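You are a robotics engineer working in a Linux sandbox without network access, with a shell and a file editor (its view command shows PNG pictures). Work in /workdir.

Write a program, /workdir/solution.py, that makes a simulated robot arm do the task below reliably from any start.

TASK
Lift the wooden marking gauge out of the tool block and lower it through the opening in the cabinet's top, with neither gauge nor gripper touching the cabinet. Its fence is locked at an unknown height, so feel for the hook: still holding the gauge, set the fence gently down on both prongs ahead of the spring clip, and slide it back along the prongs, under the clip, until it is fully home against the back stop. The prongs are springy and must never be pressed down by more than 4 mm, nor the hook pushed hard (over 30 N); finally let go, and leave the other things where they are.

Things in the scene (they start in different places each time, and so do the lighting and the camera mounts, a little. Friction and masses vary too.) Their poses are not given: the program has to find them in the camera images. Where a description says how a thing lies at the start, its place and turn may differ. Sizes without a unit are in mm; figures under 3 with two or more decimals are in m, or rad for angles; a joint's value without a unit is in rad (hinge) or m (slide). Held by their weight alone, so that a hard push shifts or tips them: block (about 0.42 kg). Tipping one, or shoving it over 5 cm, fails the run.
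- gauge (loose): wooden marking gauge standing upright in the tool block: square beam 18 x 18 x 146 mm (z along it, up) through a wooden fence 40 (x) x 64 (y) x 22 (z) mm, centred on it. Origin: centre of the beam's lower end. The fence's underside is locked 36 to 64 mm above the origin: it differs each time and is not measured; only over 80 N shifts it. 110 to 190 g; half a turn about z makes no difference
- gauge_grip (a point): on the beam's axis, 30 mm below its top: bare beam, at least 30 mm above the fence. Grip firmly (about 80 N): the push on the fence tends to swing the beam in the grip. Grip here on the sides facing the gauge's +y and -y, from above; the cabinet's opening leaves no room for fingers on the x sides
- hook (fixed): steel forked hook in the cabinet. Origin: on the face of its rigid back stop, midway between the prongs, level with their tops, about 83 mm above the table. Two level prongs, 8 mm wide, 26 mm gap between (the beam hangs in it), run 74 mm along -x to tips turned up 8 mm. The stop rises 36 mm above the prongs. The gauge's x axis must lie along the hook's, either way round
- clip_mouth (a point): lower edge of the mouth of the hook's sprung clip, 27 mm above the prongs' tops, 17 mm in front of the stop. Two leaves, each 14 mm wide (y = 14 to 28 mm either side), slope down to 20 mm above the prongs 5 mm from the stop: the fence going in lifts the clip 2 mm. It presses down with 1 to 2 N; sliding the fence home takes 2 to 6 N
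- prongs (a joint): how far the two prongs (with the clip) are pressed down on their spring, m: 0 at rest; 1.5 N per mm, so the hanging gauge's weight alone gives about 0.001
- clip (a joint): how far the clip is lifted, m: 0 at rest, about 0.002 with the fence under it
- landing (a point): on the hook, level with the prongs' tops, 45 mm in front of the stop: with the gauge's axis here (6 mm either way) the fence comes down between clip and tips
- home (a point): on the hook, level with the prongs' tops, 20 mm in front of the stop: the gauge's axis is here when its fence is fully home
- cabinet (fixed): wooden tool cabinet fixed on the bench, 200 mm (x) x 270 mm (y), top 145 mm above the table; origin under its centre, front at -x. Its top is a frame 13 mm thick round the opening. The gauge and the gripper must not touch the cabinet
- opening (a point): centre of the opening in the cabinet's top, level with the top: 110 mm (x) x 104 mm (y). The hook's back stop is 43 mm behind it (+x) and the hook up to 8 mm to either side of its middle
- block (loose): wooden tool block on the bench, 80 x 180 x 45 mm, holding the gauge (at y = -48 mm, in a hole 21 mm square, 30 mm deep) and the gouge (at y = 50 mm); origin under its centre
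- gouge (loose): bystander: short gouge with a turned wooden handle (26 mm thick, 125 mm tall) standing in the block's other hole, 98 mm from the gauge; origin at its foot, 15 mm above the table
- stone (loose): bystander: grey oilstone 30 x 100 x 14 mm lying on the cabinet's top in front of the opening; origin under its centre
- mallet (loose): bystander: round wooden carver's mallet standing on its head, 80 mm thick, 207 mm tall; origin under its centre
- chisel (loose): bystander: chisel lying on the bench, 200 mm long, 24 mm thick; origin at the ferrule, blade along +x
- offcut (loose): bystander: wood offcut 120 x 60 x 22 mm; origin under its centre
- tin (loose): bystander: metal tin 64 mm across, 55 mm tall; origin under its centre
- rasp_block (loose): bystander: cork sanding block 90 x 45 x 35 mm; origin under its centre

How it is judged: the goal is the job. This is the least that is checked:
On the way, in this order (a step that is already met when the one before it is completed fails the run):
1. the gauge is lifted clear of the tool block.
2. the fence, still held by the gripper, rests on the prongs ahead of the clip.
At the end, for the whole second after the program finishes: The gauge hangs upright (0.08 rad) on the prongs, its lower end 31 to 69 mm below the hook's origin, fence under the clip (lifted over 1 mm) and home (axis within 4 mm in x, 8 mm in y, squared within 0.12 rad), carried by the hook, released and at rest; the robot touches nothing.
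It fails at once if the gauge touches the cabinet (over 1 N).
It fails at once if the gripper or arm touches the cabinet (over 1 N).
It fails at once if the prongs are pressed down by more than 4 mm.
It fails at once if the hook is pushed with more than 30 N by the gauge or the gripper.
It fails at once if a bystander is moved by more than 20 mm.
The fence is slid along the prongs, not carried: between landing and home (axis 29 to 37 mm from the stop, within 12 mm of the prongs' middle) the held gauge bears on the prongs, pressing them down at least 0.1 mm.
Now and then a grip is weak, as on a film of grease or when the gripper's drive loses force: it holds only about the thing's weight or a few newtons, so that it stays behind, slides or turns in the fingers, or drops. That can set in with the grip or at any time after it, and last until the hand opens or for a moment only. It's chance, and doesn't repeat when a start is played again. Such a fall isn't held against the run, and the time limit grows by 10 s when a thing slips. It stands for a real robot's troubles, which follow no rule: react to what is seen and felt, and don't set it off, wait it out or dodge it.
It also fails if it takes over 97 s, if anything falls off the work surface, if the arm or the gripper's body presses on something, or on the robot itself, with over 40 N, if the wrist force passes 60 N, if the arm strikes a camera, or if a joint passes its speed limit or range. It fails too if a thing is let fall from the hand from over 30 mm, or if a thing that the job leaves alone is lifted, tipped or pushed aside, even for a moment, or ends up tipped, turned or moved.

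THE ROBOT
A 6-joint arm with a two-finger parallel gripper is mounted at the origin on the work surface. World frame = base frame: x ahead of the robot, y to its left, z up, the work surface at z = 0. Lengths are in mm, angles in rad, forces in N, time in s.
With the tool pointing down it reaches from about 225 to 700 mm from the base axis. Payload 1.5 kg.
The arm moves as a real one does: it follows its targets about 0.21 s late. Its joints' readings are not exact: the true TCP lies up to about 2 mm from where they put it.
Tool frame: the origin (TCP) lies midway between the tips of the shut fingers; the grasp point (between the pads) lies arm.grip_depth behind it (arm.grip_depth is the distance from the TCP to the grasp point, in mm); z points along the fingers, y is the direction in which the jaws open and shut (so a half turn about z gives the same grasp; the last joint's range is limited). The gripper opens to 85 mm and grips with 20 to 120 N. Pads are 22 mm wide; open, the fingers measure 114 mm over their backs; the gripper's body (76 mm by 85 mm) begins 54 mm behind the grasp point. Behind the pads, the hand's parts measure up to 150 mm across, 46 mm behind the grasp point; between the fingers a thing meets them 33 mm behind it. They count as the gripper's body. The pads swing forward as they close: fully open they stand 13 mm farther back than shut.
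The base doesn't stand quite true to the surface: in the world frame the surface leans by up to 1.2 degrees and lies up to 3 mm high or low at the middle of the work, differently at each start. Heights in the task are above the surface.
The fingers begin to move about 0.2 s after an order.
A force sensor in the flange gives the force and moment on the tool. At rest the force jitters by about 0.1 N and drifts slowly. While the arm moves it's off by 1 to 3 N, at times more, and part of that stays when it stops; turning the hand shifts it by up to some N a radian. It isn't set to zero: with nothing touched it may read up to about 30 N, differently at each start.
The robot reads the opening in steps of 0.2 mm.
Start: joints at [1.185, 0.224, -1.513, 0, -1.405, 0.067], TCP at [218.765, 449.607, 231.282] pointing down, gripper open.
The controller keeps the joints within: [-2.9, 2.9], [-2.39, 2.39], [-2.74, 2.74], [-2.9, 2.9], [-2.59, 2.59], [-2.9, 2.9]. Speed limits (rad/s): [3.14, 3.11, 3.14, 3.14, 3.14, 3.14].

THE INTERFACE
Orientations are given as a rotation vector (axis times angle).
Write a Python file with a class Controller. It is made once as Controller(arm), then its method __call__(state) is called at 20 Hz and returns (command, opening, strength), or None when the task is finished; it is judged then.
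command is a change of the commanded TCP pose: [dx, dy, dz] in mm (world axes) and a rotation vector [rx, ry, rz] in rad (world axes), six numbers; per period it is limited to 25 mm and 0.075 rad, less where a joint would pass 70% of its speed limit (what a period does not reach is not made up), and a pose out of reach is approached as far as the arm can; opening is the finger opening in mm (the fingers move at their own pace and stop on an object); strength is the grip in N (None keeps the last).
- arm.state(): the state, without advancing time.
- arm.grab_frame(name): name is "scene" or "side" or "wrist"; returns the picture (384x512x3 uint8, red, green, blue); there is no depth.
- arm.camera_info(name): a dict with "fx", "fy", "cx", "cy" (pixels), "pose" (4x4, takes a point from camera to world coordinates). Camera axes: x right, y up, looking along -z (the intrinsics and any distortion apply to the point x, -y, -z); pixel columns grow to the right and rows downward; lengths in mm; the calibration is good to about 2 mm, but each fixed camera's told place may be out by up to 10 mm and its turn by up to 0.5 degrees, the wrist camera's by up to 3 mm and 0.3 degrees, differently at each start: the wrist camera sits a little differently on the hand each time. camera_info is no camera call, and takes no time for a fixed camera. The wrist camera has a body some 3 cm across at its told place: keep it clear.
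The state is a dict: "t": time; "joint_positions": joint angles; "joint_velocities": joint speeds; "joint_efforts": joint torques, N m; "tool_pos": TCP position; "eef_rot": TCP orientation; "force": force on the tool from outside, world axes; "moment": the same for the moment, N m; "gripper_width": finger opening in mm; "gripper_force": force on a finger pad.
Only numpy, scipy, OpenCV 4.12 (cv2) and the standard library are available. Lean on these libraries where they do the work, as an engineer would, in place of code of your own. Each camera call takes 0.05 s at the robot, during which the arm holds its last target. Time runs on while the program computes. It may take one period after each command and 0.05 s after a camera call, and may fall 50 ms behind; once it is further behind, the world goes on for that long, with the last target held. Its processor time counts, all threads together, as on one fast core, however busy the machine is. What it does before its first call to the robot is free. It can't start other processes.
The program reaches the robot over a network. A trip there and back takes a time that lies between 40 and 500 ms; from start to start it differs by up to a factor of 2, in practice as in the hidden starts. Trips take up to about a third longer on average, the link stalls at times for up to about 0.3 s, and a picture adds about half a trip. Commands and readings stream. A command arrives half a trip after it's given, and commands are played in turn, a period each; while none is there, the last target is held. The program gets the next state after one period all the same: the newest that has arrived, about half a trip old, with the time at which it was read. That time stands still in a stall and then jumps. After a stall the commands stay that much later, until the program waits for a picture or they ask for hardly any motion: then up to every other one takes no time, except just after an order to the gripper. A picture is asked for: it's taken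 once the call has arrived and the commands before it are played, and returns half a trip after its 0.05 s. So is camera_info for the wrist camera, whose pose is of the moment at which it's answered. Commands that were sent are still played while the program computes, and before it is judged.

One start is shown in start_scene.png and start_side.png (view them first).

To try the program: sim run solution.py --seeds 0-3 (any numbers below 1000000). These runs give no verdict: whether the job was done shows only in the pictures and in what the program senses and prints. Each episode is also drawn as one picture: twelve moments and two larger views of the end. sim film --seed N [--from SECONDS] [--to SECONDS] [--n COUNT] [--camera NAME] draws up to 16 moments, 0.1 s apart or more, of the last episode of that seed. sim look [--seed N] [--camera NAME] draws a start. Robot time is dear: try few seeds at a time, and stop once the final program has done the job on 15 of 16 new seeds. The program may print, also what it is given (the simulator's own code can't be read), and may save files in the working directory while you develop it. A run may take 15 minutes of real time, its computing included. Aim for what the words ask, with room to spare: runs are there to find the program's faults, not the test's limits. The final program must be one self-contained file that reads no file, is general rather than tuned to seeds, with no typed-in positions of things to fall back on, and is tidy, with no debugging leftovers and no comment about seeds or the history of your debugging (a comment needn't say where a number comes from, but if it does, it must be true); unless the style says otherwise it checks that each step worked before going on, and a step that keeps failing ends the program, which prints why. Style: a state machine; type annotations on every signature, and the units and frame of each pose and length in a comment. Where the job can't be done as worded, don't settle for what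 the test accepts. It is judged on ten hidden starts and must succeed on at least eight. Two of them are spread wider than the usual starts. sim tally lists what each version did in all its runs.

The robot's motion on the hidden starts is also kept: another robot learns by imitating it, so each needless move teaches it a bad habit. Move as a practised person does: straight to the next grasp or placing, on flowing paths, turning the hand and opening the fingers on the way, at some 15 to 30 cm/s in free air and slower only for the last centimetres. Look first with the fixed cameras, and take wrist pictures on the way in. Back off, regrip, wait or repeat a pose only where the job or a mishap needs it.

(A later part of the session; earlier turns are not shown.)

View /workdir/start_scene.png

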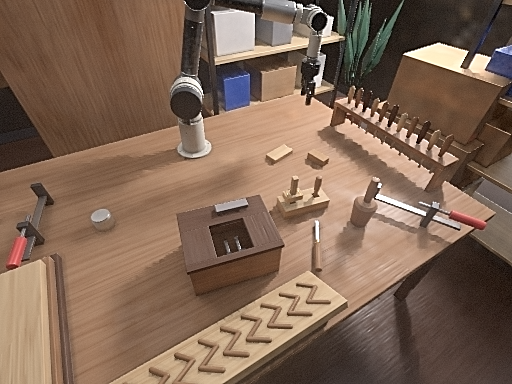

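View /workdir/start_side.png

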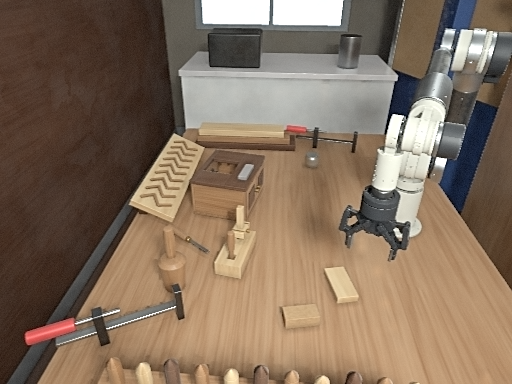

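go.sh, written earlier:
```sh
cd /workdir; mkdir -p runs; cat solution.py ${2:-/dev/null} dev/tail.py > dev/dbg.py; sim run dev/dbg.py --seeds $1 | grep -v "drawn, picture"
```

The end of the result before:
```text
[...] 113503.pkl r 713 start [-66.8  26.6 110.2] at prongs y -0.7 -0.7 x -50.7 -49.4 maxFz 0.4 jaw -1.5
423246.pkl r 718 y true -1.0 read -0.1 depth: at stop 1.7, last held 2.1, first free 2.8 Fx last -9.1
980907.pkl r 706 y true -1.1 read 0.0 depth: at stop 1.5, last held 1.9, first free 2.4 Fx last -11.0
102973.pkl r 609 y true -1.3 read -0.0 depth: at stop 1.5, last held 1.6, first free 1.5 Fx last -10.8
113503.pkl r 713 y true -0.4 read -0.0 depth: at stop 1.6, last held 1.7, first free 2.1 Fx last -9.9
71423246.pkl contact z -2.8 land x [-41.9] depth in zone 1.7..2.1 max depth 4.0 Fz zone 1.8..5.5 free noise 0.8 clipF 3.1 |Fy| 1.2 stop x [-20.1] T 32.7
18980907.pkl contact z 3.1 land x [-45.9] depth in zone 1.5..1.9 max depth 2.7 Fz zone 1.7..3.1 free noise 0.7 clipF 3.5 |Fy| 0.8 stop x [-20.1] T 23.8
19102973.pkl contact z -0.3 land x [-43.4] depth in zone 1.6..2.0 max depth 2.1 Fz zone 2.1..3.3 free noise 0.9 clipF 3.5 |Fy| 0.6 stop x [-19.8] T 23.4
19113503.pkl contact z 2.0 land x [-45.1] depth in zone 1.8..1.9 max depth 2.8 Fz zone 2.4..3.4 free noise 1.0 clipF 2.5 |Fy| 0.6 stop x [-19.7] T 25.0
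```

```bash
cd /workdir && cat solution.py && python3 dev/show.py 1799224271423246
```

```bash
cd /workdir && cat dev/show.py dev/stat.py dev/go.sh; sim tally | tail -30
```

```text
"""Hang the marking gauge on the sprung hook inside the tool cabinet.

Things are found by fitting edge models to the pictures: roughly with the fixed cameras, then
closely with the wrist camera. The hook and the held gauge are measured in the same picture, so
the camera's mounting error cancels. The prongs and the back stop are found by touch.

Units: mm, rad, N, s; pixels where marked px. A pose is a 4x4 matrix that takes points from a
thing's own frame to the world (robot base) frame, unless its comment names another frame.
"""
from __future__ import annotations

from collections import Counter, deque
from enum import Enum, auto
from itertools import product
from typing import Any, Callable, Generator, Iterable, NamedTuple, Sequence

import cv2
import numpy as np
from scipy.ndimage import maximum_filter
from scipy.spatial.transform import Rotation

Array = np.ndarray
Command = tuple[Array, float, float]  # TCP step (mm and rad, world), opening (mm), grip (N)

# Gauge frame: origin under the beam, z up the beam. mm.
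BEAM_LENGTH = 146.0
BEAM_WIDTH = 18.0
FENCE_HEIGHTS = (36.0, 64.0)  # range of the fence's underside
GRIP_HEIGHT = 119.0  # of the grasp point; keeps the beam's top 6 mm off the palm
# Block frame: origin under its centre. mm.
GAUGE_IN_BLOCK = (0.0, -48.0, 15.0)
# Cabinet frame: origin at the centre of the opening, level with the top. mm.
CABINET_HEIGHT = 145.0
HOOK_IN_CABINET = (43.0, 0.0, -62.0)
# Hook frame: origin on the back stop, level with the prongs' tops. x of the gauge's axis, mm.
LANDING_X = -45.0
HOME_X = -20.0

PERIOD = 0.05  # s
CRUISE = 270.0  # mm/s in free air
SHOULDER_Z = -46.5  # mm, world: centre of the sphere that the downward TCP can reach
ARM_SPAN = 768.0  # mm: that sphere's radius with the elbow still a little bent
WRIST_TO_TCP = 300.0  # mm from the wrist's pitch axis
VIEW_GAUGE_Z = 200.0  # mm, world: TCP height for the picture of the gauge
CARRY_CLEARANCE = 42.0  # mm from the cabinet's top up to the carried gauge
GRIP_FORCE = 80.0  # N
RESCUE_FORCE = 120.0  # N, ordered when the grip weakens in mid-air
WIDE_OPENING = 44.0  # mm, over the block
NARROW_OPENING = 32.0  # mm, in the cabinet's opening
PRONG_STIFFNESS = 1.5  # N/mm
PRESS_DEPTH = 1.8  # mm that the prongs are pressed down while sliding
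FEEL_FROM = 9.0  # mm above the prongs as seen, where feeling for them starts
GAUGE_WEIGHT = 1.5  # N, middle of its range
STOP_FORCE = 7.0  # N along the prongs that, near home, means the back stop
JAM_FORCE = 10.0  # N along the prongs at which pushing ends wherever the fence is
MIN_QUALITY = 0.35  # of a fit that is believed
MAX_VISITS = 6  # times that one phase may be entered
ANGLE_BINS = 12  # edge directions told apart in a picture


# ---------------------------------------------------------------------------------- geometry

def make_pose(place: Sequence[float] = (0, 0, 0), turn: Sequence[float] = (0, 0, 0)) -> Array:
    """Pose from a position (mm) and a rotation vector (rad), both in the parent frame."""
    pose = np.eye(4)
    pose[:3, :3] = Rotation.from_rotvec(np.array(turn, float)).as_matrix()
    pose[:3, 3] = place
    return pose


def transform(pose: Array, points: Array | Sequence[float]) -> Array:
    """Points (mm) taken from the pose's own frame to its parent frame."""
    return np.asarray(points, float) @ pose[:3, :3].T + pose[:3, 3]


def moved_by(pose: Array, step: Array) -> Array:
    """The pose shifted by step[:3] (mm) and turned on the spot by step[3:] (rad), parent axes."""
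    return make_pose(pose[:3, 3] + step[:3], step[3:]) @ make_pose(-pose[:3, 3]) @ pose


def turn_between(start: Array, goal: Array) -> Array:
    """Rotation vector (rad, parent frame) that takes one pose's orientation to another's."""
    return Rotation.from_matrix(goal[:3, :3] @ start[:3, :3].T).as_rotvec()


def lattice(*axes: Iterable[float]) -> Array:
    """Every combination of the given coordinates, one per row."""
    return np.stack(np.meshgrid(*axes, indexing="ij"), -1).reshape(-1, len(axes)).astype(float)


def around(half: float, step: float) -> Array:
    """Values from -half to +half."""
    return np.arange(-half, half + step / 2, step)


def downward(place: Sequence[float], heading: Array) -> Array:
    """TCP pose at `place` (mm, world), pointing down, its x axis along that of `heading`."""
    yaw = np.arctan2(heading[1, 0], heading[0, 0])
    return make_pose(place, (0, 0, yaw)) @ make_pose(turn=(np.pi, 0, 0))


def within_reach(pose: Array) -> Array:
    """The TCP pose, drawn in level towards the base if the arm would have to straighten."""
    limit = np.sqrt(ARM_SPAN ** 2 - (pose[2, 3] - SHOULDER_Z) ** 2)  # mm from the base axis
    pose = pose.copy()
    pose[:2, 3] *= min(1.0, limit / np.hypot(*pose[:2, 3]))
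    return pose


# ------------------------------------------------------------------------------- edge models

class Model(NamedTuple):
    """A thing's shape in its own frame, mm."""
    edges: Array  # (n, 2, 3): ends of straight edges
    solids: Array  # (m, 2, 3): opposite corners of the boxes that can hide them


def box(x0: float, x1: float, y0: float, y1: float, z0: float, z1: float) -> Array:
    """Opposite corners of a box square to its frame's axes, mm."""
    return np.array([[x0, y0, z0], [x1, y1, z1]], float)


def rim(solid: Array, level: int) -> Array:
    """The four lower (level 0) or upper (level 1) edges of a box."""
    ring = np.array([[solid[i, 0], solid[j, 1], solid[level, 2]]
                     for i, j in ((0, 0), (1, 0), (1, 1), (0, 1))])
    return np.stack([ring, np.roll(ring, -1, axis=0)], axis=1)


def uprights(solid: Array) -> Array:
    """The four upright edges of a box."""
    return np.stack([rim(solid, 0)[:, 0], rim(solid, 1)[:, 0]], axis=1)


def outline(solid: Array) -> Array:
    """All twelve edges of a box."""
    return np.vstack([rim(solid, 0), rim(solid, 1), uprights(solid)])


def gauge_model(fence_height: float) -> Model:
    """The gauge, with the two brass strips on its fence (mm, gauge frame)."""
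    top = fence_height + 22
    fence = box(-20, 20, -32, 32, fence_height, top)
    beam = box(-9, 9, -9, 9, top, BEAM_LENGTH)
    strips = [((-20, y, top), (20, y, top)) for y in (-25, -19, 19, 25)]
    solids = np.array([fence, box(-9, 9, -9, 9, 0, BEAM_LENGTH)])
    return Model(np.vstack([outline(fence), outline(beam), strips]), solids)


def block_model() -> Model:
    """The block, with the gauge's beam and the gouge's handle standing in it (mm, block frame)."""
    block = box(-40, 40, -90, 90, 0, 45)
    beam = box(-9, 9, -9, 9, 86, BEAM_LENGTH) + GAUGE_IN_BLOCK
    handle = box(-9, 9, 41, 59, 70, 135)
    edges = np.vstack([outline(block), uprights(beam), rim(beam, 1), uprights(handle)])
    return Model(edges, np.array([block, beam, handle]))


def hook_model() -> Model:
    """The hook from above: back stop, prongs and the clip's leaves (mm, hook frame)."""
    half = [((-64, y, 0), (-20, y, 0)) for y in (13, 21)]
    half += [((-16.6, y, 28), (-6, y, 22)) for y in (14, 28)]
    half += [((-16.6, 14, 28), (-16.6, 28, 28)), ((-80.5, 13, 8), (-80.5, 21, 8))]
    stop = rim(box(0, 6.5, -32.7, 32.7, 0, 36), 1)
    return Model(np.vstack([stop, half, np.multiply(half, (1, -1, 1))]), np.empty((0, 2, 3)))


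def cabinet_model() -> Model:
    """The cabinet from afar (mm, cabinet frame)."""
    top = box(-134.5, 73.5, -135.5, 135.5, -13, 0)
    body = box(-130, 70, -131, 131, -CABINET_HEIGHT, -13)
    opening = rim(box(-55, 55, -52, 52, -13, 0), 1)
    return Model(np.vstack([rim(top, 1), opening, rim(body, 0), uprights(body)]),
                 np.array([top, body]))


def cabinet_top_model(hook_y: float, hook_z: float) -> Model:
    """The cabinet from above, with the hook at the given place (mm, cabinet frame)."""
    top = box(-134.5, 73.5, -135.5, 135.5, -13, 0)
    opening = box(-55, 55, -52, 52, -13, 0)
    frame = [box(-134.5, -55, -135.5, 135.5, -13, 0), box(55, 73.5, -135.5, 135.5, -13, 0),
             box(-55, 55, -135.5, -52, -13, 0), box(-55, 55, 52, 135.5, -13, 0)]
    hook = hook_model().edges + (HOOK_IN_CABINET[0], hook_y, hook_z)
    return Model(np.vstack([rim(top, 1), rim(opening, 1), rim(opening, 0), hook]), np.array(frame))


def finger_solids(opening: float) -> Array:
    """Boxes round the pads and their links at this opening (mm, tool frame)."""
    inner = opening / 2
    finger = np.array([box(-13, 13, inner - 1, inner + 17, -45, 1),
                       box(-21, 21, inner - 3, 75, -75, -32)])
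    return np.vstack([finger, finger * (1, -1, 1)])


def cut(edges: Array, spacing: float) -> Array:
    """The edges cut into pieces about `spacing` mm long; shape (pieces, 3): edge, from, to."""
    counts = np.maximum(1, np.rint(np.linalg.norm(edges[:, 1] - edges[:, 0], axis=1) / spacing))
    return np.array([(i, k / n, (k + 1) / n) for i, n in enumerate(counts) for k in range(int(n))])


def piece_ends(edges: Array, pieces: Array) -> Array:
    """Ends of the pieces, shape (pieces, 2, 3), mm in the edges' frame."""
    whole = edges[pieces[:, 0].astype(int)]
    return whole[:, :1] + (whole[:, 1:] - whole[:, :1]) * pieces[:, 1:, None]


def in_sight(points: Array, eye: Array, solids: Array) -> Array:
    """Which points no solid hides from the eye (all mm, in one frame)."""
    ray = (eye - points)[:, None] + 1e-9
    low = (solids[:, 0] + 0.2 - points[:, None]) / ray
    high = (solids[:, 1] - 0.2 - points[:, None]) / ray
    enter, leave = np.minimum(low, high).max(2), np.maximum(low, high).min(2)
    return ~((enter < leave) & (leave > 0) & (enter < 1)).any(1)


# ------------------------------------------------------------------------------------ vision

class Fit(NamedTuple):
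    pose: Array  # of the model, world
    shape: Array  # the model's own parameters, mm
    quality: float  # share of the visible outline that lies on edges in the picture, 0 to 1


class View:
    """One picture, its camera and its edges."""

    def __init__(self, image: Array, info: dict[str, Any], camera: Array) -> None:
        """`camera` is the camera's pose when the picture was taken."""
        lens = np.array([[info["fx"], 0, -info["cx"]], [0, -info["fy"], -info["cy"]], [0, 0, -1]])
        self.projection = lens @ np.linalg.inv(camera)[:3]  # world mm to homogeneous px
        self.eye = camera[:3, 3]  # mm, world
        self.hidden = np.zeros(image.shape[:2], np.uint8)  # px covered by something in front
        # Slopes of brightness and colour, as shares of the local level so that lighting drops out.
        smooth = cv2.GaussianBlur(np.float32(image), (0, 0), 0.8)
        level = cv2.GaussianBlur(smooth, (0, 0), 5) + 12
        mix = np.float32([[1 / 3, 1 / 3, 1 / 3], [2, -2, 0], [0, 1.5, -1.5]])
        self.du = cv2.transform(cv2.Sobel(smooth, cv2.CV_32F, 1, 0, scale=1 / 8) / level, mix)
        self.dv = cv2.transform(cv2.Sobel(smooth, cv2.CV_32F, 0, 1, scale=1 / 8) / level, mix)
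        self._edge_maps: dict[int, Array] = {}

    def project(self, points: Array) -> Array:
        """Pixels of points given in mm, world."""
        rays = points @ self.projection[:, :3].T + self.projection[:, 3]
        return rays[..., :2] / rays[..., 2:]

    def hide(self, pose: Array, solids: Array) -> None:
        """Leave out of later fits whatever these boxes (mm, frame `pose`) cover."""
        for solid in solids:
            corners = self.project(transform(pose, list(product(*solid.T))))
            cv2.fillConvexPoly(self.hidden, cv2.convexHull(np.int32(np.rint(corners))), 1)

    def edge_maps(self, slack: int) -> Array:
        """For each edge direction, how clear an edge lies within `slack` px of each pixel."""
        if slack not in self._edge_maps:
            uu, uv, vv = (np.einsum("ijk,ijk->ij", a, b) for a, b in
                          ((self.du, self.du), (self.du, self.dv), (self.dv, self.dv)))
            disc = cv2.getStructuringElement(cv2.MORPH_ELLIPSE, (2 * slack + 1,) * 2)
            maps = np.empty((ANGLE_BINS, *uu.shape), np.float32)
            for k in range(ANGLE_BINS):
                c, s = float(np.cos(np.pi * k / ANGLE_BINS)), float(np.sin(np.pi * k / ANGLE_BINS))
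                along = np.abs(uu * (c * c) + uv * (2 * c * s) + vv * (s * s))
                edge = np.maximum(np.sqrt(np.abs(uu + vv - along)) - 1.5 * np.sqrt(along), 0)
                maps[k] = cv2.GaussianBlur(cv2.dilate(edge / (edge + 0.03), disc), (0, 0),
                                           0.5 * slack + 0.3)
            maps -= maps.mean(0) / 2
            maps[:, [0, -1]] = maps[:, :, [0, -1]] = 0
            self._edge_maps[slack] = maps
        return self._edge_maps[slack]

    def scores(self, model: Model, poses: Sequence[Array], shifts: Array, spacing: float,
               slack: int) -> Array:
        """Edge support for the model at each pose moved by each shift (mm, world)."""
        maps = self.edge_maps(slack)
        _, height, width = maps.shape
        ends = piece_ends(model.edges, cut(model.edges, spacing))
        points, axes = ends.mean(1), np.abs(ends[:, 1] - ends[:, 0]).argmax(1)
        lens, offset = self.projection[:, :3], self.projection[:, 3]
        result = np.empty((len(poses), len(shifts)), np.float32)
        for k, pose in enumerate(poses):
            eye = transform(np.linalg.inv(pose), self.eye - shifts.mean(0))  # mm, model frame
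            seen = in_sight(points, eye, model.solids)
            origin = np.float32((pose[:3, 3] + shifts) @ lens.T + offset).T.copy()
            basis = np.float32(lens @ pose[:3, :3])
            heading = np.arctan2(basis[1, :, None] - basis[2, :, None] * origin[1] / origin[2],
                                 basis[0, :, None] - basis[2, :, None] * origin[0] / origin[2])
            bins = np.rint(heading * (ANGLE_BINS / np.pi)).astype(np.int32) % ANGLE_BINS
            rays = (basis @ np.float32(points[seen].T))[:, :, None] + origin[:, None]
            u = np.clip(rays[0] / rays[2] + 0.5, 0, width - 1).astype(np.int32)
            v = np.clip(rays[1] / rays[2] + 0.5, 0, height - 1).astype(np.int32)
            result[k] = maps.ravel()[(bins[axes[seen]] * height + v) * width + u].mean(0)
        return result

    def search(self, model: Model, poses: Sequence[Array], shifts: Array, spacing: float,
               slack: int) -> Array:
        """The best supported of the poses and shifts (mm, world), as one pose."""
        scores = self.scores(model, poses, shifts, spacing, slack)
        k, j = np.unravel_index(scores.argmax(), scores.shape)
        return make_pose(shifts[j]) @ poses[k]

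    def nearest_edges(self, middle: Array, span: Array, normal: Array,
                      reach: float) -> tuple[Array, Array]:
        """Offset (px) along the normal from each piece of outline to an edge, and its clarity."""
        offsets = around(np.ceil(2 * reach) + 1, 0.5)
        grid = (middle[:, None, None] + normal[:, None, None] * offsets[:, None, None]
                + span[:, None, None] * around(0.4, 0.2)[:, None])
< truncated lines 306-645 >
...          if (np.linalg.norm(self.state["tool_pos"] - self.target[:3, 3]) < 5
                    and np.abs(self.state["joint_velocities"]).max() < 0.02):
                break
        image = self.arm.grab_frame("wrist")
        self.state = self.arm.state()
        view = View(image, self.wrist_info, self.tool() @ self.camera_in_tool)
        view.hide(self.tool(), finger_solids(self.state["gripper_width"]))
        return view

    # Moving

    def go(self, pose: Array) -> Command:
        """The command that puts the commanded TCP at `pose`."""
        pose = within_reach(pose)
        step = np.r_[pose[:3, 3] - self.target[:3, 3], turn_between(self.target, pose)]
        self.target = pose
        return step, self.opening, self.strength

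    def nudge(self, ahead: float, up: float) -> Command:
        """The command that moves the TCP along the hook's x and z axes (mm)."""
        return self.go(make_pose(self.hook[:3, :3] @ (ahead, 0, up)) @ self.target)

    def hold(self, seconds: float) -> Steps:
        for _ in range(round(seconds / PERIOD)):
            yield self.go(self.target)

    def follow(self, steps: Array, mishap: Callable[[], bool] | None = None) -> Outcome:
        """Play the steps (mm and rad, world); False if `mishap` cut them short."""
        pose = self.target
        for step in steps:
            if mishap is not None and mishap():
                return False
            pose = moved_by(pose, step)
            yield self.go(pose)
        return True

    def split(self, goal: Array) -> tuple[Array, Array, Array]:
        """The way to a TCP pose: level shift, shift along the tool's axis (mm), turn (rad)."""
        shift = goal[:3, 3] - self.target[:3, 3]
        along = goal[:3, 2] * shift[2] / goal[2, 2]
        return shift - along, along, turn_between(self.target, goal)

    def grip_pose(self) -> Array:
        """TCP pose for gripping the gauge where it was last measured."""
        tcp = (0, self.jaw_middle, GRIP_HEIGHT - self.arm.grip_depth)  # mm, gauge frame
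        return self.gauge @ make_pose(tcp, (np.pi, 0, 0))

    def reach_for_gauge(self) -> Outcome:
        """Line up with the beam while coming down round it; False if the hand meets something."""
        across, down, turn = self.split(self.grip_pose())
        if np.linalg.norm(across + down) < 1.5:
            return True
        line_up = leg(across, turn, 100, 0.35)
        steps = blend(line_up, leg(down, (0, 0, 0), 130, 0.6), len(line_up) - 8)
        free = self.state["force"][2]  # N, world

        def bumped() -> bool:
            return self.state["force"][2] - free > 10

        return (yield from self.follow(steps, bumped))

    def close_fingers(self) -> Outcome:
        """Grip, meeting the beam slowly; True once the fingers press firmly on it."""
        for opening in np.linspace(BEAM_WIDTH + 11, BEAM_WIDTH - 1, 9):
            self.opening = float(opening)
            yield self.go(self.target)
        self.opening, self.suspect = 0.0, False
        pressing = 0  # periods
        for _ in range(round(2.0 / PERIOD)):
            yield self.go(self.target)
            pressing += self.holding() and self.state["gripper_force"] > 0
            if pressing > 1 and self.firm():
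                self.gauge_in_tool = np.linalg.inv(self.tool()) @ self.gauge
                return True
            if pressing > 8:
                break
        print("No firm grip on the beam.")
        return False

    def open_fingers(self, opening: float) -> Steps:
        """Open to `opening` mm and wait until the pads are off the beam."""
        self.opening, self.strength = opening, GRIP_FORCE
        for _ in range(round(3.0 / PERIOD)):
            if self.state["gripper_width"] > BEAM_WIDTH + 6:
                return
            yield self.go(self.target)
        raise Failure("the fingers do not open")

    # Phases

    def survey(self) -> Transition:
        self.wrist_info = self.arm.camera_info("wrist")
        self.target = self.tool()
        self.camera_in_tool = np.linalg.inv(self.target) @ self.wrist_info["pose"]
        views = [self.fixed_view("scene"), self.fixed_view("side")]
        cabinet = find_on_bench(views, cabinet_model(), CABINET_HEIGHT, 35)
        block = find_on_bench(views, block_model(), 0, 22)
        yield self.go(self.target)
        if min(cabinet.quality, block.quality) < MIN_QUALITY:
            print("The fixed cameras do not show both cabinet and block.")
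            return Phase.SURVEY
        self.cabinet, self.block = cabinet.pose, block.pose
        return Phase.APPROACH

    def approach(self) -> Transition:
        self.opening, self.strength = WIDE_OPENING, GRIP_FORCE
        x, y, _ = transform(self.block, GAUGE_IN_BLOCK)  # mm, world
        across, down, turn = self.split(downward((x, y, VIEW_GAUGE_Z), self.block))
        travel, height = leg(across, turn, CRUISE, 0.55), leg(down, (0, 0, 0), 200, 0.6)
        if down[2] < 0:
            yield from self.follow(blend(travel, height, len(travel) - len(height)))
        else:
            yield from self.follow(blend(height, travel, len(height) - 5))
        view = yield from self.wrist_view()
        block, gauge = find_gauge_in_block(view, self.block)
        if block.quality > MIN_QUALITY:
            self.block = block.pose
        if gauge.quality < MIN_QUALITY:
            print("The wrist camera does not show the gauge standing in the block.")
            return Phase.APPROACH
        self.gauge, self.fence_height = gauge.pose, gauge.shape[0]
        return Phase.GRASP

    def grasp(self) -> Transition:
        if not (yield from self.reach_for_gauge()):
            print("The hand met something on its way to the beam.")
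            return Phase.APPROACH
        if (yield from self.close_fingers()):
            return Phase.CARRY
        on_beam = self.holding()
        yield from self.open_fingers(NARROW_OPENING)
        return Phase.GRASP if on_beam else Phase.APPROACH

    def carry(self) -> Transition:
        hang = GRIP_HEIGHT - self.arm.grip_depth  # mm from the TCP down to the beam's end
        over = transform(self.cabinet, (-20, 0, CARRY_CLEARANCE + hang))  # TCP, mm, world
        across, up, turn = self.split(within_reach(downward(over, self.cabinet)))
        ease = ease_out(self.target[:3, 3], up)
        lift = leg(up - ease[:, :3].sum(0), (0, 0, 0), 220, 0.75)
        flight = blend(lift, leg(across, turn, CRUISE, 0.55), round(0.62 * len(lift)))
        steps = blend(ease, flight, len(ease) - 4)

        def in_hole() -> bool:
            return np.linalg.norm(self.target[:3, 3] - self.grip_pose()[:3, 3]) < 27

        def mishap() -> bool:
            return not self.firm() if in_hole() else self.lost()

        if (yield from self.follow(steps, mishap)):
            return Phase.SIGHT
        if self.holding():
            print("The grip is weak.")
            return Phase.PUT_BACK
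        print("The gauge slipped out of the fingers.")
        return Phase.APPROACH

    def put_back(self) -> Transition:
        """Go down, the target close under the hand in case the gauge has slid and lands early."""
        seat = self.grip_pose()
        free = self.state["force"][2]  # N, world
        for k in range(round(5 / PERIOD)):
            to_go = self.target[2, 3] - seat[2, 3]  # mm
            lead = self.state["tool_pos"][2] - self.target[2, 3]  # mm
            if self.state["force"][2] - free > 5 or (to_go < 0.1 and lead < 2 and k > 10):
                break
            share = min(np.clip(5 - lead, 0, 0.8) / max(to_go, 0.1), 1)
            way = np.r_[seat[:3, 3] - self.target[:3, 3], turn_between(self.target, seat)]
            yield self.go(moved_by(self.target, share * way))
        yield from self.open_fingers(NARROW_OPENING)
        return Phase.GRASP

    def sight(self) -> Transition:
        view = yield from self.wrist_view()
        if self.lost():
            raise Failure("the gauge fell over the cabinet")
        tool = self.tool()
        expected = tool @ self.gauge_in_tool
        gauge = find_held_gauge(view, expected, self.fence_height)
        view.hide(gauge.pose, gauge_model(*gauge.shape).solids)
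        cabinet, hook = find_hook(view, self.cabinet, self.block)
        if min(gauge.quality, cabinet.quality, hook.quality) < MIN_QUALITY:
            print("The wrist camera does not show both hook and gauge.")
            return Phase.SIGHT
        sunk = expected[2, 3] + self.fence_height - gauge.pose[2, 3] - gauge.shape[0]  # mm
        if sunk > 8 or abs(turn_between(expected, gauge.pose) @ expected[:3, 1]) > 0.08:
            print("The gauge has moved in the fingers.")
            self.suspect = True
        # Block and cabinet lean with the bench: the mean of the two fits is the better guess.
        lean = np.cross(hook.pose[:3, 2], self.block[:3, 2]) / 2  # rad, world
        self.cabinet, self.hook = cabinet.pose, moved_by(hook.pose, np.r_[0, 0, 0, lean])
        self.gauge_in_tool, self.fence_height = np.linalg.inv(tool) @ gauge.pose, gauge.shape[0]
        self.jaw_middle = transform(self.gauge_in_tool, (0, 0, self.fence_height))[1]
        self.state = self.arm.state()
        self.target = self.tool()
        self.free_force = self.state["force"]
        return Phase.LOWER

    def lower(self) -> Transition:
        height = FEEL_FROM + (6 if self.suspect else 0)  # mm, hook frame
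        gauge = self.hook @ make_pose((landing_slant(height), 0, height - self.fence_height))
        across, down, turn = self.split(gauge @ np.linalg.inv(self.gauge_in_tool))
        line_up = leg(across, turn, 100, 0.45)
        steps = blend(line_up, leg(down, (0, 0, 0), 140, 0.8), len(line_up) - 11)

        def mishap() -> bool:
            return self.lost() or self.load()[2] > 5

        if (yield from self.follow(steps, mishap)):
            return Phase.FEEL
        if self.holding():
            print("The gauge met something on the way down.")
            return Phase.CARRY
        print("The gauge slipped out of the fingers.")
        return Phase.RELEASE

    def feel(self) -> Transition:
        """Creep down, the target never farther below the hand than the prongs may still give."""
        self.track = []
        start = self.fence_on_hook(self.target)[2]  # mm, hook frame
        for _ in range(round(20 / PERIOD)):
            if self.lost():
                break
            if not self.track and self.fence_on_hook(self.tool())[2] > start + 3:
                yield self.go(self.target)
                continue
            track = self.note_contact()
            above = track[:, 1] - track[-1, 1]  # mm over the present height
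            clear = (above > PRESS_DEPTH + 0.7) & (above < PRESS_DEPTH + 5)
            if clear.any():
                self.free_force = track[clear, 2:].mean(0)
            depth = self.prong_depth(track[-4:])
            if len(track) > 8 and above[-8] < 0.5 and depth > 0.8 * PRESS_DEPTH:
                self.gauge = self.tool() @ self.gauge_in_tool
                return Phase.REGRIP if self.suspect else Phase.SLIDE
            if track[-1, 1] < -14:
                break
            rise = np.clip(self.height_error(track[-4:], PRESS_DEPTH), -0.2, 0.25)
            x, _, z = self.fence_on_hook(self.target)  # mm, hook frame
            yield self.nudge(max(landing_slant(z) - x, 0), rise)
        print("The prongs were not felt through this grip.")
        return Phase.RELEASE

    def slide(self) -> Transition:
        """Push along the prongs, bearing on them lightly, until the stop is felt."""
        speed = 1.2  # mm/s, until the joints have broken loose
        for _ in range(round(15 / PERIOD)):
            track = self.note_contact()
            sent, reached = self.fence_on_hook(self.target)[0], track[-1, 0]  # mm, hook frame
            push = -self.load()[0]  # N
            near_home = reached > HOME_X - 2.5
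            if push > (STOP_FORCE if near_home else JAM_FORCE):
                self.stop_felt = True
                yield self.nudge(reached - sent, 0.4)
                return Phase.RELEASE
            if not self.holding() or reached > HOME_X + 4:
                break
            if not self.firm():
                print("The grip has weakened.")
                self.gauge = self.target @ self.gauge_in_tool
                return Phase.REGRIP
            under_way = reached - track[:, 0].min() > 0.7
            if under_way:
                speed = min(speed + 0.6, 10 if sent < HOME_X - 6 else 4)
            depth = PRESS_DEPTH if under_way and reached < HOME_X - 7 else 1.2
            rise = np.clip(self.height_error(track[-12:], depth), -0.04, 0.08)
            if push > (3 if near_home else STOP_FORCE):
                rise = 0.04  # against the stop the arm sags, and friction hides the prongs' force
            elif self.prong_depth(track[-3:]) > PRESS_DEPTH + 1:
                speed, rise = 1.2, 0.08
            held_back = sent > max(HOME_X, reached + 5)
            yield self.nudge(0 if held_back else speed * PERIOD, rise)
        print("The gauge gave way in the fingers before the stop was felt.")
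        return Phase.RELEASE

    def release(self) -> Transition:
        left_at = self.tool() @ self.gauge_in_tool if self.stop_felt and self.holding() else None
        yield from self.open_fingers(NARROW_OPENING)
        x, y, _ = transform(np.linalg.inv(self.hook), self.target[:3, 3])  # mm, hook frame
        clear = (x, y, BEAM_LENGTH - self.fence_height + 25)  # TCP, mm, hook frame
        across, up, turn = self.split(self.hook @ make_pose(clear, (np.pi, 0, 0)))
        yield from self.follow(leg(across + up, turn, 160, 0.5))
        view = yield from self.wrist_view()
        gauge = find_hanging_gauge(view, self.hook, self.fence_height, left_at)
        if gauge.quality < MIN_QUALITY:
            print("The wrist camera does not show the gauge on the prongs.")
            return Phase.RELEASE
        x, _, z = transform(np.linalg.inv(self.hook), gauge.pose[:3, 3])  # mm, hook frame
        if self.stop_felt and x > HOME_X - 4:
            return Phase.DONE
        print("The gauge is not home yet.")
        self.gauge = self.hook @ make_pose((x, 0, z))  # the closing pads centre and square it
        return Phase.REGRIP

    def regrip(self) -> Transition:
        """Open, and close again where the gauge was last seen or held."""
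        self.stop_felt = False
        yield from self.open_fingers(NARROW_OPENING)
        if not (yield from self.reach_for_gauge()):
            print("The hand met something on its way to the beam.")
            return Phase.RELEASE
        yield from self.hold(0.2)
        unloaded = np.mean(self.forces, axis=0) - GAUGE_WEIGHT * self.hook[:3, 2]  # N, world
        if not (yield from self.close_fingers()):
            return Phase.REGRIP if self.holding() else Phase.RELEASE
        self.free_force, self.track = unloaded, []
        return Phase.SLIDE
```

```text
import sys,pickle,glob,numpy as np,cv2; sys.path.insert(0,'/workdir'); sys.path.insert(0,'/workdir/dev')
from plot import plot
from solution import *
n=int(sys.argv[1]); fs=sorted(glob.glob('/workdir/runs/*.pkl'))[-n:] if n<1000 else [f'/workdir/runs/{n}.pkl']
pan=[];rows=[]
for f in fs:
    d=pickle.load(open(f,'rb')); ph={}
    for p in d['ph']: ph.setdefault(p[0],p[2])
    L=d['log'][ph.get('feel',ph.get('release',10))-10:][:int(sys.argv[2]) if len(sys.argv)>2 else 260]; t=[l['st']['t'] for l in L]
    pan+=[('load '+f,t,[l['load'] for l in L]),('z read/cmd,y',t,np.clip([[l['f'][2],l['fc'][2],l['f'][1]] for l in L],-9,9)),('x',t,[[l['f'][0],l['fc'][0]] for l in L])]
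    ims=[v[0][...,::-1] for v in d['views'][2:6]]; rows.append(np.hstack(ims+[ims[0]*0]*(4-len(ims))))
plot(pan,'/workdir/pics/p.png',H=190); cv2.imwrite('/workdir/pics/w.png',np.vstack(rows))
import sys,pickle,glob,numpy as np
fs=sorted(glob.glob('/workdir/runs/*.pkl'))[-int(sys.argv[1]):]
for f in fs:
    d=pickle.load(open(f,'rb')); L=d['log']; ph=d['ph']+[('end',0,len(L))]
    seg=lambda n:[L[a[2]:b[2]] for a,b in zip(ph,ph[1:]) if a[0]==n]
    if not seg('slide'): print(f[-12:],'no slide'); continue
    S=seg('slide')[0]; A=[l for l in S if -40<l['f'][0]<-27] or S
    zc=np.mean([l['f'][2]+l['load'][2]/1.5 for l in A]); Z=[zc-l['f'][2] for l in S if -38<l['f'][0]<-28] or [9]
    F=seg('feel')[0]; land=[l['f'][0] for l in F+S if l['f'][2]<zc][:1]
    allS=[l for s in seg('slide') for l in s]
    free=[l['load'][2] for l in F[12:] if l['f'][2]>zc+1] or [0]
    xs=[l['f'][0] for l in S if l['load'][0]<-5 and l['f'][0]>-23][:1]
    print(f[-12:],'contact z %.1f land x %s'%(zc,np.round(land,1)),'depth in zone %.1f..%.1f'%(min(Z),max(Z)),'max depth %.1f'%max(zc-l['f'][2] for l in F+S+seg('release')[0][:14]),'Fz zone %.1f..%.1f'%(min(l['load'][2] for l in A),max(l['load'][2] for l in A)),'free noise %.1f'%max(free),'clipF %.1f'%max([-l['load'][0] for l in S if l['f'][0]<-22.5]+[0]),'|Fy| %.1f'%max(abs(l['load'][1]) for l in S),'stop x',np.round(xs,1),'T %.1f'%L[-1]['st']['t'])
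cd /workdir; mkdir -p runs; cat solution.py ${2:-/dev/null} dev/tail.py > dev/dbg.py; sim run dev/dbg.py --seeds $1 | grep -v "drawn, picture"
versions 1-11: 44 runs
version 12, dev/dbg.py: 1 runs, on seeds 11; peak wrist force 10 N, highest fall 0 mm, largest shift of a thing to be left alone 21 mm
version 13, dev/dbg.py: 1 runs, on seeds 12; peak wrist force 12 N, highest fall 0 mm, largest shift of a thing to be left alone 1 mm
version 14, dev/dbg.py: 1 runs, on seeds 13; peak wrist force 15 N, highest fall 18 mm, largest shift of a thing to be left alone 2 mm
version 15, dev/dbg.py: 1 runs, on seeds 13; peak wrist force 12 N, highest fall 24 mm, largest shift of a thing to be left alone 2 mm
version 16, dev/dbg.py: 1 runs, on seeds 15; peak wrist force 12 N, highest fall 0 mm, largest shift of a thing to be left alone 0 mm
version 17, solution.py: 16 runs, on seeds 100-115; peak wrist force 13 N, highest fall 0 mm, largest shift of a thing to be left alone 3 mm
version 18, dev/dbg.py: 2 runs, on seeds 11,112; peak wrist force 12 N, highest fall 0 mm, largest shift of a thing to be left alone 4 mm
version 19, dev/dbg.py: 2 runs, on seeds 3,11; peak wrist force 11 N, highest fall 0 mm, largest shift of a thing to be left alone 4 mm
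version 20, dev/dbg.py: 2 runs, on seeds 4,11; peak wrist force 10 N, highest fall 0 mm, largest shift of a thing to be left alone 0 mm
version 21, solution.py: 8 runs, on seeds 200-207; peak wrist force 16 N, highest fall 0 mm, largest shift of a thing to be left alone 0 mm
version 22, dev/dbg.py: 2 runs, on seeds 201; peak wrist force 16 N, highest fall 0 mm, largest shift of a thing to be left alone 0 mm
version 23, dev/dbg.py: 4 runs, on seeds 8-10,201; peak wrist force 12 N, highest fall 0 mm, largest shift of a thing to be left alone 0 mm
The program as it stands hasn't run.
```

View /workdir/pics/p.png

```bash
cd /workdir && sed -n 305,650p solution.py
```

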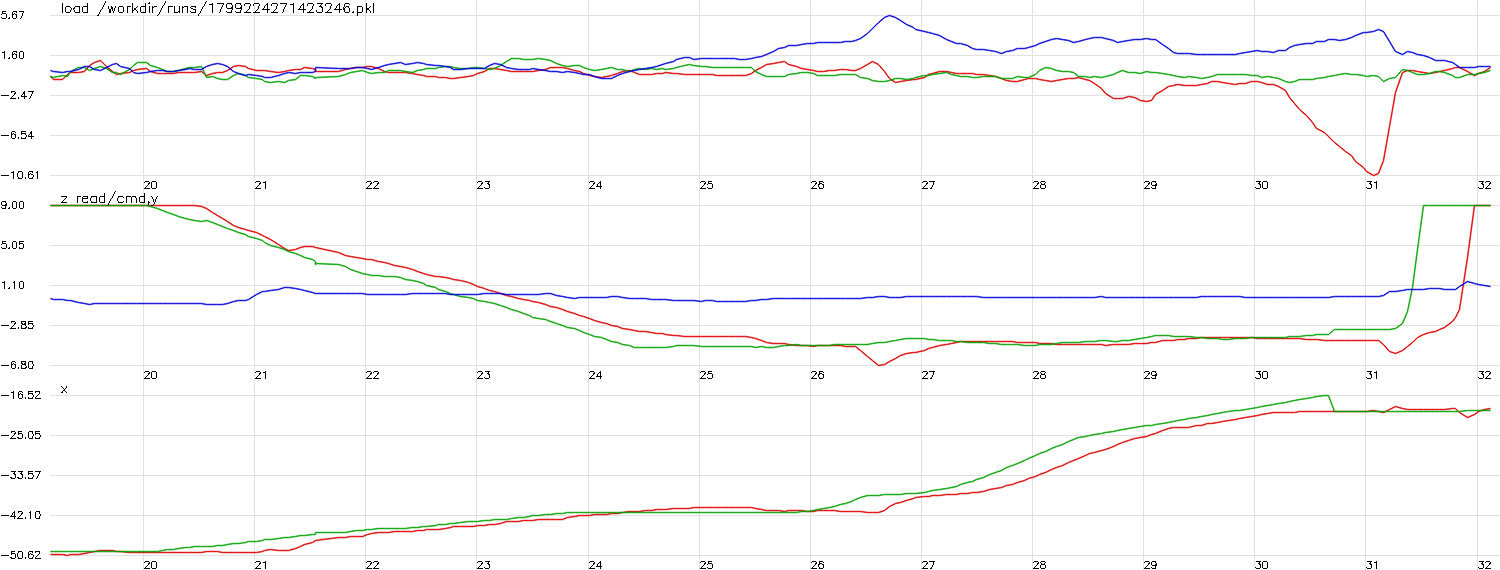

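```text
                + span[:, None, None] * around(0.4, 0.2)[:, None])
        grid = np.float32(grid).reshape(len(middle), -1, 2)
        slope = (cv2.remap(self.du, grid, None, cv2.INTER_LINEAR) * normal[:, 0, None, None]
                 + cv2.remap(self.dv, grid, None, cv2.INTER_LINEAR) * normal[:, 1, None, None])
        profile = np.linalg.norm(slope.reshape(len(middle), len(offsets), -1, 3).mean(2), axis=2)
        left, centre, right = profile[:, :-2], profile[:, 1:-1], profile[:, 2:]
        peaks = centre * ((centre >= left) & (centre > right))
        pick = (np.sqrt(peaks) * np.exp(-0.5 * (offsets[1:-1] / reach) ** 2)).argmax(1)
        at = np.arange(len(middle)), pick
        vertex = (left[at] - right[at]) / (left[at] - 2 * centre[at] + right[at] - 1e-9) / 2
        return offsets[pick + 1] + 0.5 * np.clip(vertex, -0.5, 0.5), peaks[at] / (peaks[at] + 0.02)

    def refine(self, build: Callable[..., Model], pose: Array, shape: Sequence[float],
               spread: Sequence[float], reaches: Sequence[float] = (3, 2, 1.5, 1, 1)) -> Fit:
        """Fit the model `build(*shape)` to the picture's edges, starting from `pose`.

        `spread` is how far the start may be out: shift (mm) and turn (rad) in the model's
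        frame, then the shape's parameters (mm). `reaches` are the search widths (px) in turn.
        """
        model = build(*shape)
        pieces = cut(model.edges, 6.0)
        ends = piece_ends(model.edges, pieces)
        modes = np.array([piece_ends(build(*(shape + unit)).edges, pieces) - ends
                          for unit in np.eye(len(shape))]).reshape(len(shape), *ends.shape)
        seen = in_sight(ends.mean(1), transform(np.linalg.inv(pose), self.eye), model.solids)
        ends, modes = ends[seen], modes[:, seen]

        def pixels(change: Array) -> Array:
            moved = pose @ make_pose(change[:3], change[3:6])
            return self.project(transform(moved, ends + np.tensordot(change[6:], modes, 1)))

        spread = np.array(spread, float)
        change, quality = np.zeros(len(spread)), 0.0
        for reach in reaches:
            now = pixels(change)
            middle, span = now.mean(1), now[:, 1] - now[:, 0]
            length = np.linalg.norm(span, axis=1)
            use = (length > 1.5) & ((middle > 4) & (middle + 5 < self.hidden.shape[::-1])).all(1)
            use[use] = self.hidden[middle[use, 1].astype(int), middle[use, 0].astype(int)] == 0
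            if use.sum() < 12:
                return Fit(pose, np.array(shape), 0.0)
            normal = span[use, ::-1] * (-1, 1) / length[use, None]
            offset, clarity = self.nearest_edges(middle[use], span[use], normal, reach)
            jacobian = np.array([((pixels(change + nudge) - now)[use].mean(1) * normal).sum(1)
                                 for nudge in np.diag(spread / 1000)]).T * 1000
            step = np.zeros(len(spread))
            for _ in range(5):
                weight = 4 * clarity / (1 + (2 * (offset - jacobian @ step) / reach) ** 2) ** 2
                step = np.linalg.solve((jacobian.T * weight) @ jacobian + np.eye(len(spread)),
                                       (jacobian.T * weight) @ offset - change / spread)
            change += step * spread
            quality = np.mean(clarity * np.exp(-((offset - jacobian @ step) / 0.9) ** 2))
        return Fit(pose @ make_pose(change[:3], change[3:6]), shape + change[6:], float(quality))


def best(fits: Iterable[Fit]) -> Fit:
    fits = list(fits)
    return fits[int(np.argmax([fit.quality for fit in fits]))]


def doubted(fit: Fit, handicap: float) -> Fit:
    """An unlikely fit, marked down so that it wins only on clear evidence."""
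    return fit._replace(quality=fit.quality - handicap)


def yawed(pose: Array, half: float, step: float) -> list[Array]:
    """The pose turned about its own z axis by angles up to `half` rad either way."""
    return [pose @ make_pose(turn=(0, 0, yaw)) for yaw in around(half, step)]


def find_on_bench(views: Sequence[View], model: Model, height: float, spacing: float) -> Fit:
    """Rough pose of an upright thing whose origin is `height` mm up, anywhere within reach."""
    xs, ys = np.arange(150.0, 780.0, 8.0), around(560.0, 8.0)  # mm, world
    poses = yawed(make_pose((0, 0, height)), 1.26, 0.14)
    shifts = lattice(xs, ys, [0])
    each = [view.scores(model, poses, shifts, spacing, 2).reshape(-1, len(xs), len(ys))
            for view in views]
    # The cameras' told poses disagree by a cell or so: let each pick its best cell nearby.
    joint = sum(maximum_filter(scores, (1, 3, 3)) + 0.1 * scores for scores in each)
    k, i, j = np.unravel_index(joint.argmax(), joint.shape)
    return Fit(make_pose((xs[i], ys[j], 0)) @ poses[k], np.empty(0), joint.max() / len(views))


def find_gauge_in_block(view: View, block: Array) -> tuple[Fit, Fit]:
    """Block and gauge in a wrist picture, given the block's rough pose."""
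    shifts = lattice(around(36, 2), around(36, 2), [0])  # mm, world
    start = view.search(block_model(), yawed(block, 0.2, 0.025), shifts, 12, 2)
    block_fit = best(view.refine(block_model, start @ make_pose((0, 0, rise)), [],
                                 (10, 10, 8, 0.012, 0.012, 0.05), (4, 3, 2, 1.5, 1, 1))
                     for rise in (-6, 0, 6))
    seated = block_fit.pose @ make_pose(GAUGE_IN_BLOCK)
    return block_fit, best(view.refine(gauge_model, seated, [height],
                                       (0.8, 0.8, 0.5, 0.01, 0.01, 0.04, 3), (2, 1.5, 1, 1))
                           for height in np.linspace(*FENCE_HEIGHTS, 9))


def find_held_gauge(view: View, expected: Array, fence_height: float) -> Fit:
    """The gauge between the fingers, where it may have slid or swung from the expected pose."""
    across = lattice(around(3, 0.5), around(4, 0.5), [0]) @ expected[:3, :3].T  # mm, world
    fits = []
    for height in (fence_height, *np.linspace(*FENCE_HEIGHTS, 8)):
        start = view.search(gauge_model(height), [expected], across, 6, 1)
        fit = view.refine(gauge_model, start, [height], (3, 3, 0.4, 0.003, 0.005, 0.01, 0.5),
                          (2, 1.5, 1, 1))
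        fits.append(fit if height == fence_height else doubted(fit, 0.03))
    pivot = np.array([0, 0, GRIP_HEIGHT])  # mm, gauge frame
    swung = [expected @ make_pose(pivot, (0, swing, 0)) @ make_pose(-pivot)
             for swing in around(0.6, 0.04)]
    slid = lattice(around(6, 2), around(4, 1), np.arange(-40, 9, 2))  # mm, gauge frame
    start = view.search(gauge_model(fence_height), swung, slid @ expected[:3, :3].T, 8, 1)
    for rise in (-2, 0, 2):
        fits.append(doubted(view.refine(gauge_model, start @ make_pose((0, 0, rise)),
                                        [fence_height], (3, 3, 4, 0.004, 0.06, 0.01, 0.5)), 0.08))
    return best(fits)


def find_hook(view: View, cabinet: Array, block: Array) -> tuple[Fit, Fit]:
    """Cabinet and hook in a wrist picture, given the cabinet's rough pose and the block's pose."""
    shifts = lattice(around(36, 1.5), around(45, 1.5), [0])  # mm, world
    rough = yawed(cabinet @ make_pose(HOOK_IN_CABINET), 0.18, 0.03)
    hook = view.search(hook_model(), rough, shifts, 6, 1)
    hook = view.refine(hook_model, hook, [], (5, 5, 0.1, 0.001, 0.001, 0.05), (2, 1.5, 1)).pose
    # The hook is too small to show its distance; that comes from the cabinet's top round it.
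    sight = (hook[:3, 3] - view.eye) / (view.eye[2] - hook[2, 3])  # per mm farther down
    top = Model(cabinet_top_model(0, 0).edges[:12], cabinet_top_model(0, 0).solids)  # no hook
    aside = lattice([0], around(10, 1), [0]) @ hook[:3, :3].T  # mm, world
    fits = []
    for drop in around(12, 2):  # mm, world
        centred = make_pose(sight * drop) @ hook @ make_pose(np.negative(HOOK_IN_CABINET))
        start = view.search(top, yawed(centred, 0.02, 0.01), aside, 10, 1)
        hook_y = transform(np.linalg.inv(start), centred[:3, 3])[1]  # mm, cabinet frame
        fit = view.refine(cabinet_top_model, start, [hook_y, HOOK_IN_CABINET[2]],
                          (5, 5, 5, 0.012, 0.012, 0.03, 2, 1), (2.5, 1.5, 1, 1))
        off_bench = transform(np.linalg.inv(block), fit.pose[:3, 3])[2] - CABINET_HEIGHT  # mm
        fits.append(doubted(fit, min(0.01 * (off_bench / 4) ** 2, 0.08)))
    fit = best(fits)
    hook = fit.pose @ make_pose((HOOK_IN_CABINET[0], *fit.shape))
    return fit, view.refine(hook_model, hook, [], (1, 1, 0.1, 0.001, 0.001, 0.003), (1, 1))


def find_hanging_gauge(view: View, hook: Array, fence_height: float, left_at: Array | None) -> Fit:
    """The gauge resting somewhere on the prongs, most likely at the pose it was left at."""
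    stop_and_clip = [box(0, 30, -60, 60, 22, 36), box(-17, 0, 13, 30, 22, 28),
                     box(-17, 0, -30, -13, 22, 28)]  # mm, hook frame
    view.hide(hook, np.array(stop_and_clip))

    def fit_near(poses: Sequence[Array], along: float, across: float) -> Fit:
        """Fit within these distances (mm, hook frame) of the poses."""
        shifts = lattice(around(along, 1), around(across, 1), [0]) @ hook[:3, :3].T  # mm, world
        start = view.search(gauge_model(fence_height), poses, shifts, 6, 1)
        return view.refine(gauge_model, start, [fence_height],
                           (3, 3, 1.5, 0.008, 0.008, 0.03, 1), (2, 1.5, 1, 1))

    fits = []
    for rise in (-4, -1, 2, 5):  # of the fence, mm, hook frame
        resting = hook @ make_pose((LANDING_X, 0, rise - fence_height))
        fits += [fit_near([resting], 28, 6), fit_near(yawed(resting, 0.24, 0.04), 28, 6)]
    if left_at is None:
        return best(fits)
    return best([fit_near([left_at], 1, 2), doubted(best(fits), 0.08)])


# ------------------------------------------------------------------------------------ motion

def progress(distance: float, speed: float, ramp: float) -> Array:
    """Share of a move made in each period: `speed` (mm/s) at most, eased over `ramp` s."""
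    cruise = np.ones(max(1, int(np.ceil(distance / speed / PERIOD))))
    shares = np.convolve(cruise, np.hanning(round(ramp / PERIOD) + 2)[1:-1])
    return shares / shares.sum()


def leg(shift: Array, turn: Array | Sequence[float], speed: float, ramp: float) -> Array:
    """Steps per period of a straight move by `shift` (mm, world) and `turn` (rad, world)."""
    distance = max(np.linalg.norm(shift), 250 * np.linalg.norm(turn))  # mm, a turn as an arc
    return np.outer(progress(distance, speed, ramp), np.r_[shift, turn])


def blend(first: Array, second: Array, delay: int) -> Array:
    """Two moves flowing into one, the second starting `delay` periods after the first."""
    delay = max(delay, 0)
    steps = np.zeros((max(len(first), delay + len(second)), 6))
    steps[:len(first)] += first
    steps[delay:delay + len(second)] += second
    return steps


def ease_out(place: Array, up: Array) -> Array:
    """The first steps of a lift along `up` from a TCP at `place` (both mm, world).

    Shoulder and elbow stick as they reverse while the wrist runs ahead, swinging the hand in
    towards the base. That would jerk the block and topple the gouge, so the lift starts at a
    creep with the wrist held back.
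    """
    steps = leg(up * 13 / max(np.linalg.norm(up), 13), (0, 0, 0), 12, 0.1)
    outward = np.r_[place[:2], 0] / np.hypot(*place[:2])
    swing = 0.008 * np.sin(np.pi * np.linspace(0, 1, len(steps) + 1) ** 1.3) ** 2  # rad
    return steps + np.outer(np.diff(swing),
                            np.r_[outward * WRIST_TO_TCP, np.cross(outward, (0, 0, 1))])


def landing_slant(height: float) -> float:
    """x of the fence on its way down to the prongs when it is `height` above them (mm, hook frame).

    The way slants towards the stop. The elbow then reverses in free air, rather than at the
    start of the slide, where its sticking would dip the hand into the prongs.
    """
    return float(np.clip(LANDING_X + 0.7 * (2 - height), LANDING_X - 5.5, LANDING_X + 3.5))


# ----------------------------------------------------------------------------- state machine

class Phase(Enum):
    SURVEY = auto()  # find block and cabinet with the fixed cameras
    APPROACH = auto()  # go over the gauge and measure it
    GRASP = auto()  # go down and grip the beam
    CARRY = auto()  # lift the gauge out and bring it over the opening
    PUT_BACK = auto()  # let a weakly held gauge back down into its hole
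    SIGHT = auto()  # measure the hook and the gauge in the hand
    LOWER = auto()  # lower the gauge until the fence is just over the prongs
    FEEL = auto()  # set the fence down on the prongs
    SLIDE = auto()  # slide it to the back stop
    RELEASE = auto()  # let go, withdraw and see where the gauge hangs
    REGRIP = auto()  # grip afresh a gauge that rests on the prongs
    DONE = auto()


Steps = Generator[Command, None, None]
Outcome = Generator[Command, None, bool]
Transition = Generator[Command, None, Phase]


class Failure(Exception):
    """The job can't go on; the message says why."""


class Controller:
    """Each phase is a generator that yields one command a period and returns the next phase."""

    def __init__(self, arm: Any) -> None:
        cv2.setNumThreads(1)
        self.arm = arm
        self.state: dict[str, Any] = {}
        self.opening = WIDE_OPENING  # mm, as ordered
        self.strength = GRIP_FORCE  # N, as ordered
        self.target = np.eye(4)  # commanded TCP pose
        self.wrist_info: dict[str, Any] = {}
        self.camera_in_tool = np.eye(4)  # wrist camera's pose, tool frame
        self.block = np.eye(4)  # poses, world, as last measured
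        self.gauge = np.eye(4)
        self.cabinet = np.eye(4)
        self.hook = np.eye(4)
        self.gauge_in_tool = np.eye(4)  # held gauge's pose, tool frame
        self.jaw_middle = 0.0  # mm, tool y: where the wrist camera sees a gripped beam
        self.fence_height = float(np.mean(FENCE_HEIGHTS))  # mm, gauge frame
        self.free_force = np.zeros(3)  # N, world: the reading with the prongs unloaded
        self.forces: deque[Array] = deque(maxlen=3)  # N, world: the latest readings
        self.track: list[Array] = []  # fence's x, z (mm, hook frame), force read (N, world)
        self.suspect = False  # whether the present grip has weakened or let the gauge move
        self.stop_felt = False  # whether the last slide ended against something firm
        self.commands = self.run()

    def __call__(self, state: dict[str, Any]) -> Command | None:
        self.state = state
        self.forces.append(state["force"])
        return next(self.commands, None)

    def run(self) -> Steps:
        handlers = {Phase.SURVEY: self.survey, Phase.APPROACH: self.approach,
                    Phase.GRASP: self.grasp, Phase.CARRY: self.carry,
                    Phase.PUT_BACK: self.put_back, Phase.SIGHT: self.sight,
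                    Phase.LOWER: self.lower, Phase.FEEL: self.feel, Phase.SLIDE: self.slide,
                    Phase.RELEASE: self.release, Phase.REGRIP: self.regrip}
        visits: Counter[Phase] = Counter()
        phase = Phase.SURVEY
        try:
            while phase is not Phase.DONE:
                visits[phase] += 1
                if visits[phase] > MAX_VISITS:
                    raise Failure(f"this step was tried {MAX_VISITS} times without success")
                phase = yield from handlers[phase]()
            print("Done: the gauge hangs at home on the hook.")
        except Failure as failure:
            print(f"Stopped in {phase.name}: {failure}.")

    # Sensing

    def tool(self) -> Array:
        """The TCP's pose as last read."""
        return make_pose(self.state["tool_pos"], self.state["eef_rot"])

    def holding(self) -> bool:
        """Whether the fingers stand as far apart as the beam is wide."""
        return abs(self.state["gripper_width"] - BEAM_WIDTH) < 5

    def firm(self) -> bool:
        """Whether the pads press on the beam with about the usual force."""
        return self.holding() and self.state["gripper_force"] > 0.9 * GRIP_FORCE

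    def lost(self) -> bool:
        """Watch the grip while the gauge is in the air: squeeze if it weakens; True if gone."""
        if self.holding() and not self.firm() and not self.suspect:
            print("The grip has weakened in mid-air.")
            self.suspect, self.strength = True, RESCUE_FORCE
        return not self.holding()

    def fence_on_hook(self, tool: Array) -> Array:
        """Centre of the held fence's underside (mm, hook frame) with the TCP at `tool`."""
        gauge_in_hook = np.linalg.inv(self.hook) @ tool @ self.gauge_in_tool
        return transform(gauge_in_hook, (0, 0, self.fence_height))

    def load(self) -> Array:
        """Contact force on the tool (N, hook frame)."""
        return (np.mean(self.forces, axis=0) - self.free_force) @ self.hook[:3, :3]

    def note_contact(self) -> Array:
        """Add this period's reading to the track, and return the whole track."""
        self.track.append(np.r_[self.fence_on_hook(self.tool())[[0, 2]], self.state["force"]])
        return np.array(self.track)

    def prong_depth(self, track: Array) -> float:
        """Mean depth (mm) to which the prongs were pressed over a stretch of the track."""
        force = (track[:, 2:].mean(0) - self.free_force) @ self.hook[:3, 2]
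        return max(float(force) / PRONG_STIFFNESS, 0.0)

    def height_error(self, track: Array, depth: float) -> float:
        """How far (mm) the target has to rise for the prongs to be pressed down by `depth` mm.

        Height and force are read at the same moment, so this is right however late they come.
        """
        wanted = track[:, 1].mean() + self.prong_depth(track) - depth
        return wanted - self.fence_on_hook(self.target)[2]

    def fixed_view(self, name: str) -> View:
        info = self.arm.camera_info(name)
        return View(self.arm.grab_frame(name), info, info["pose"])

    def wrist_view(self) -> Generator[Command, None, View]:
        """Take a wrist picture once the arm is read to be at rest, so that its pose is known."""
        for _ in range(round(2.5 / PERIOD)):
            yield self.go(self.target)
            if (np.linalg.norm(self.state["tool_pos"] - self.target[:3, 3]) < 5
                    and np.abs(self.state["joint_velocities"]).max() < 0.02):
                break
        image = self.arm.grab_frame("wrist")
        self.state = self.arm.state()
        view = View(image, self.wrist_info, self.tool() @ self.camera_in_tool)
```

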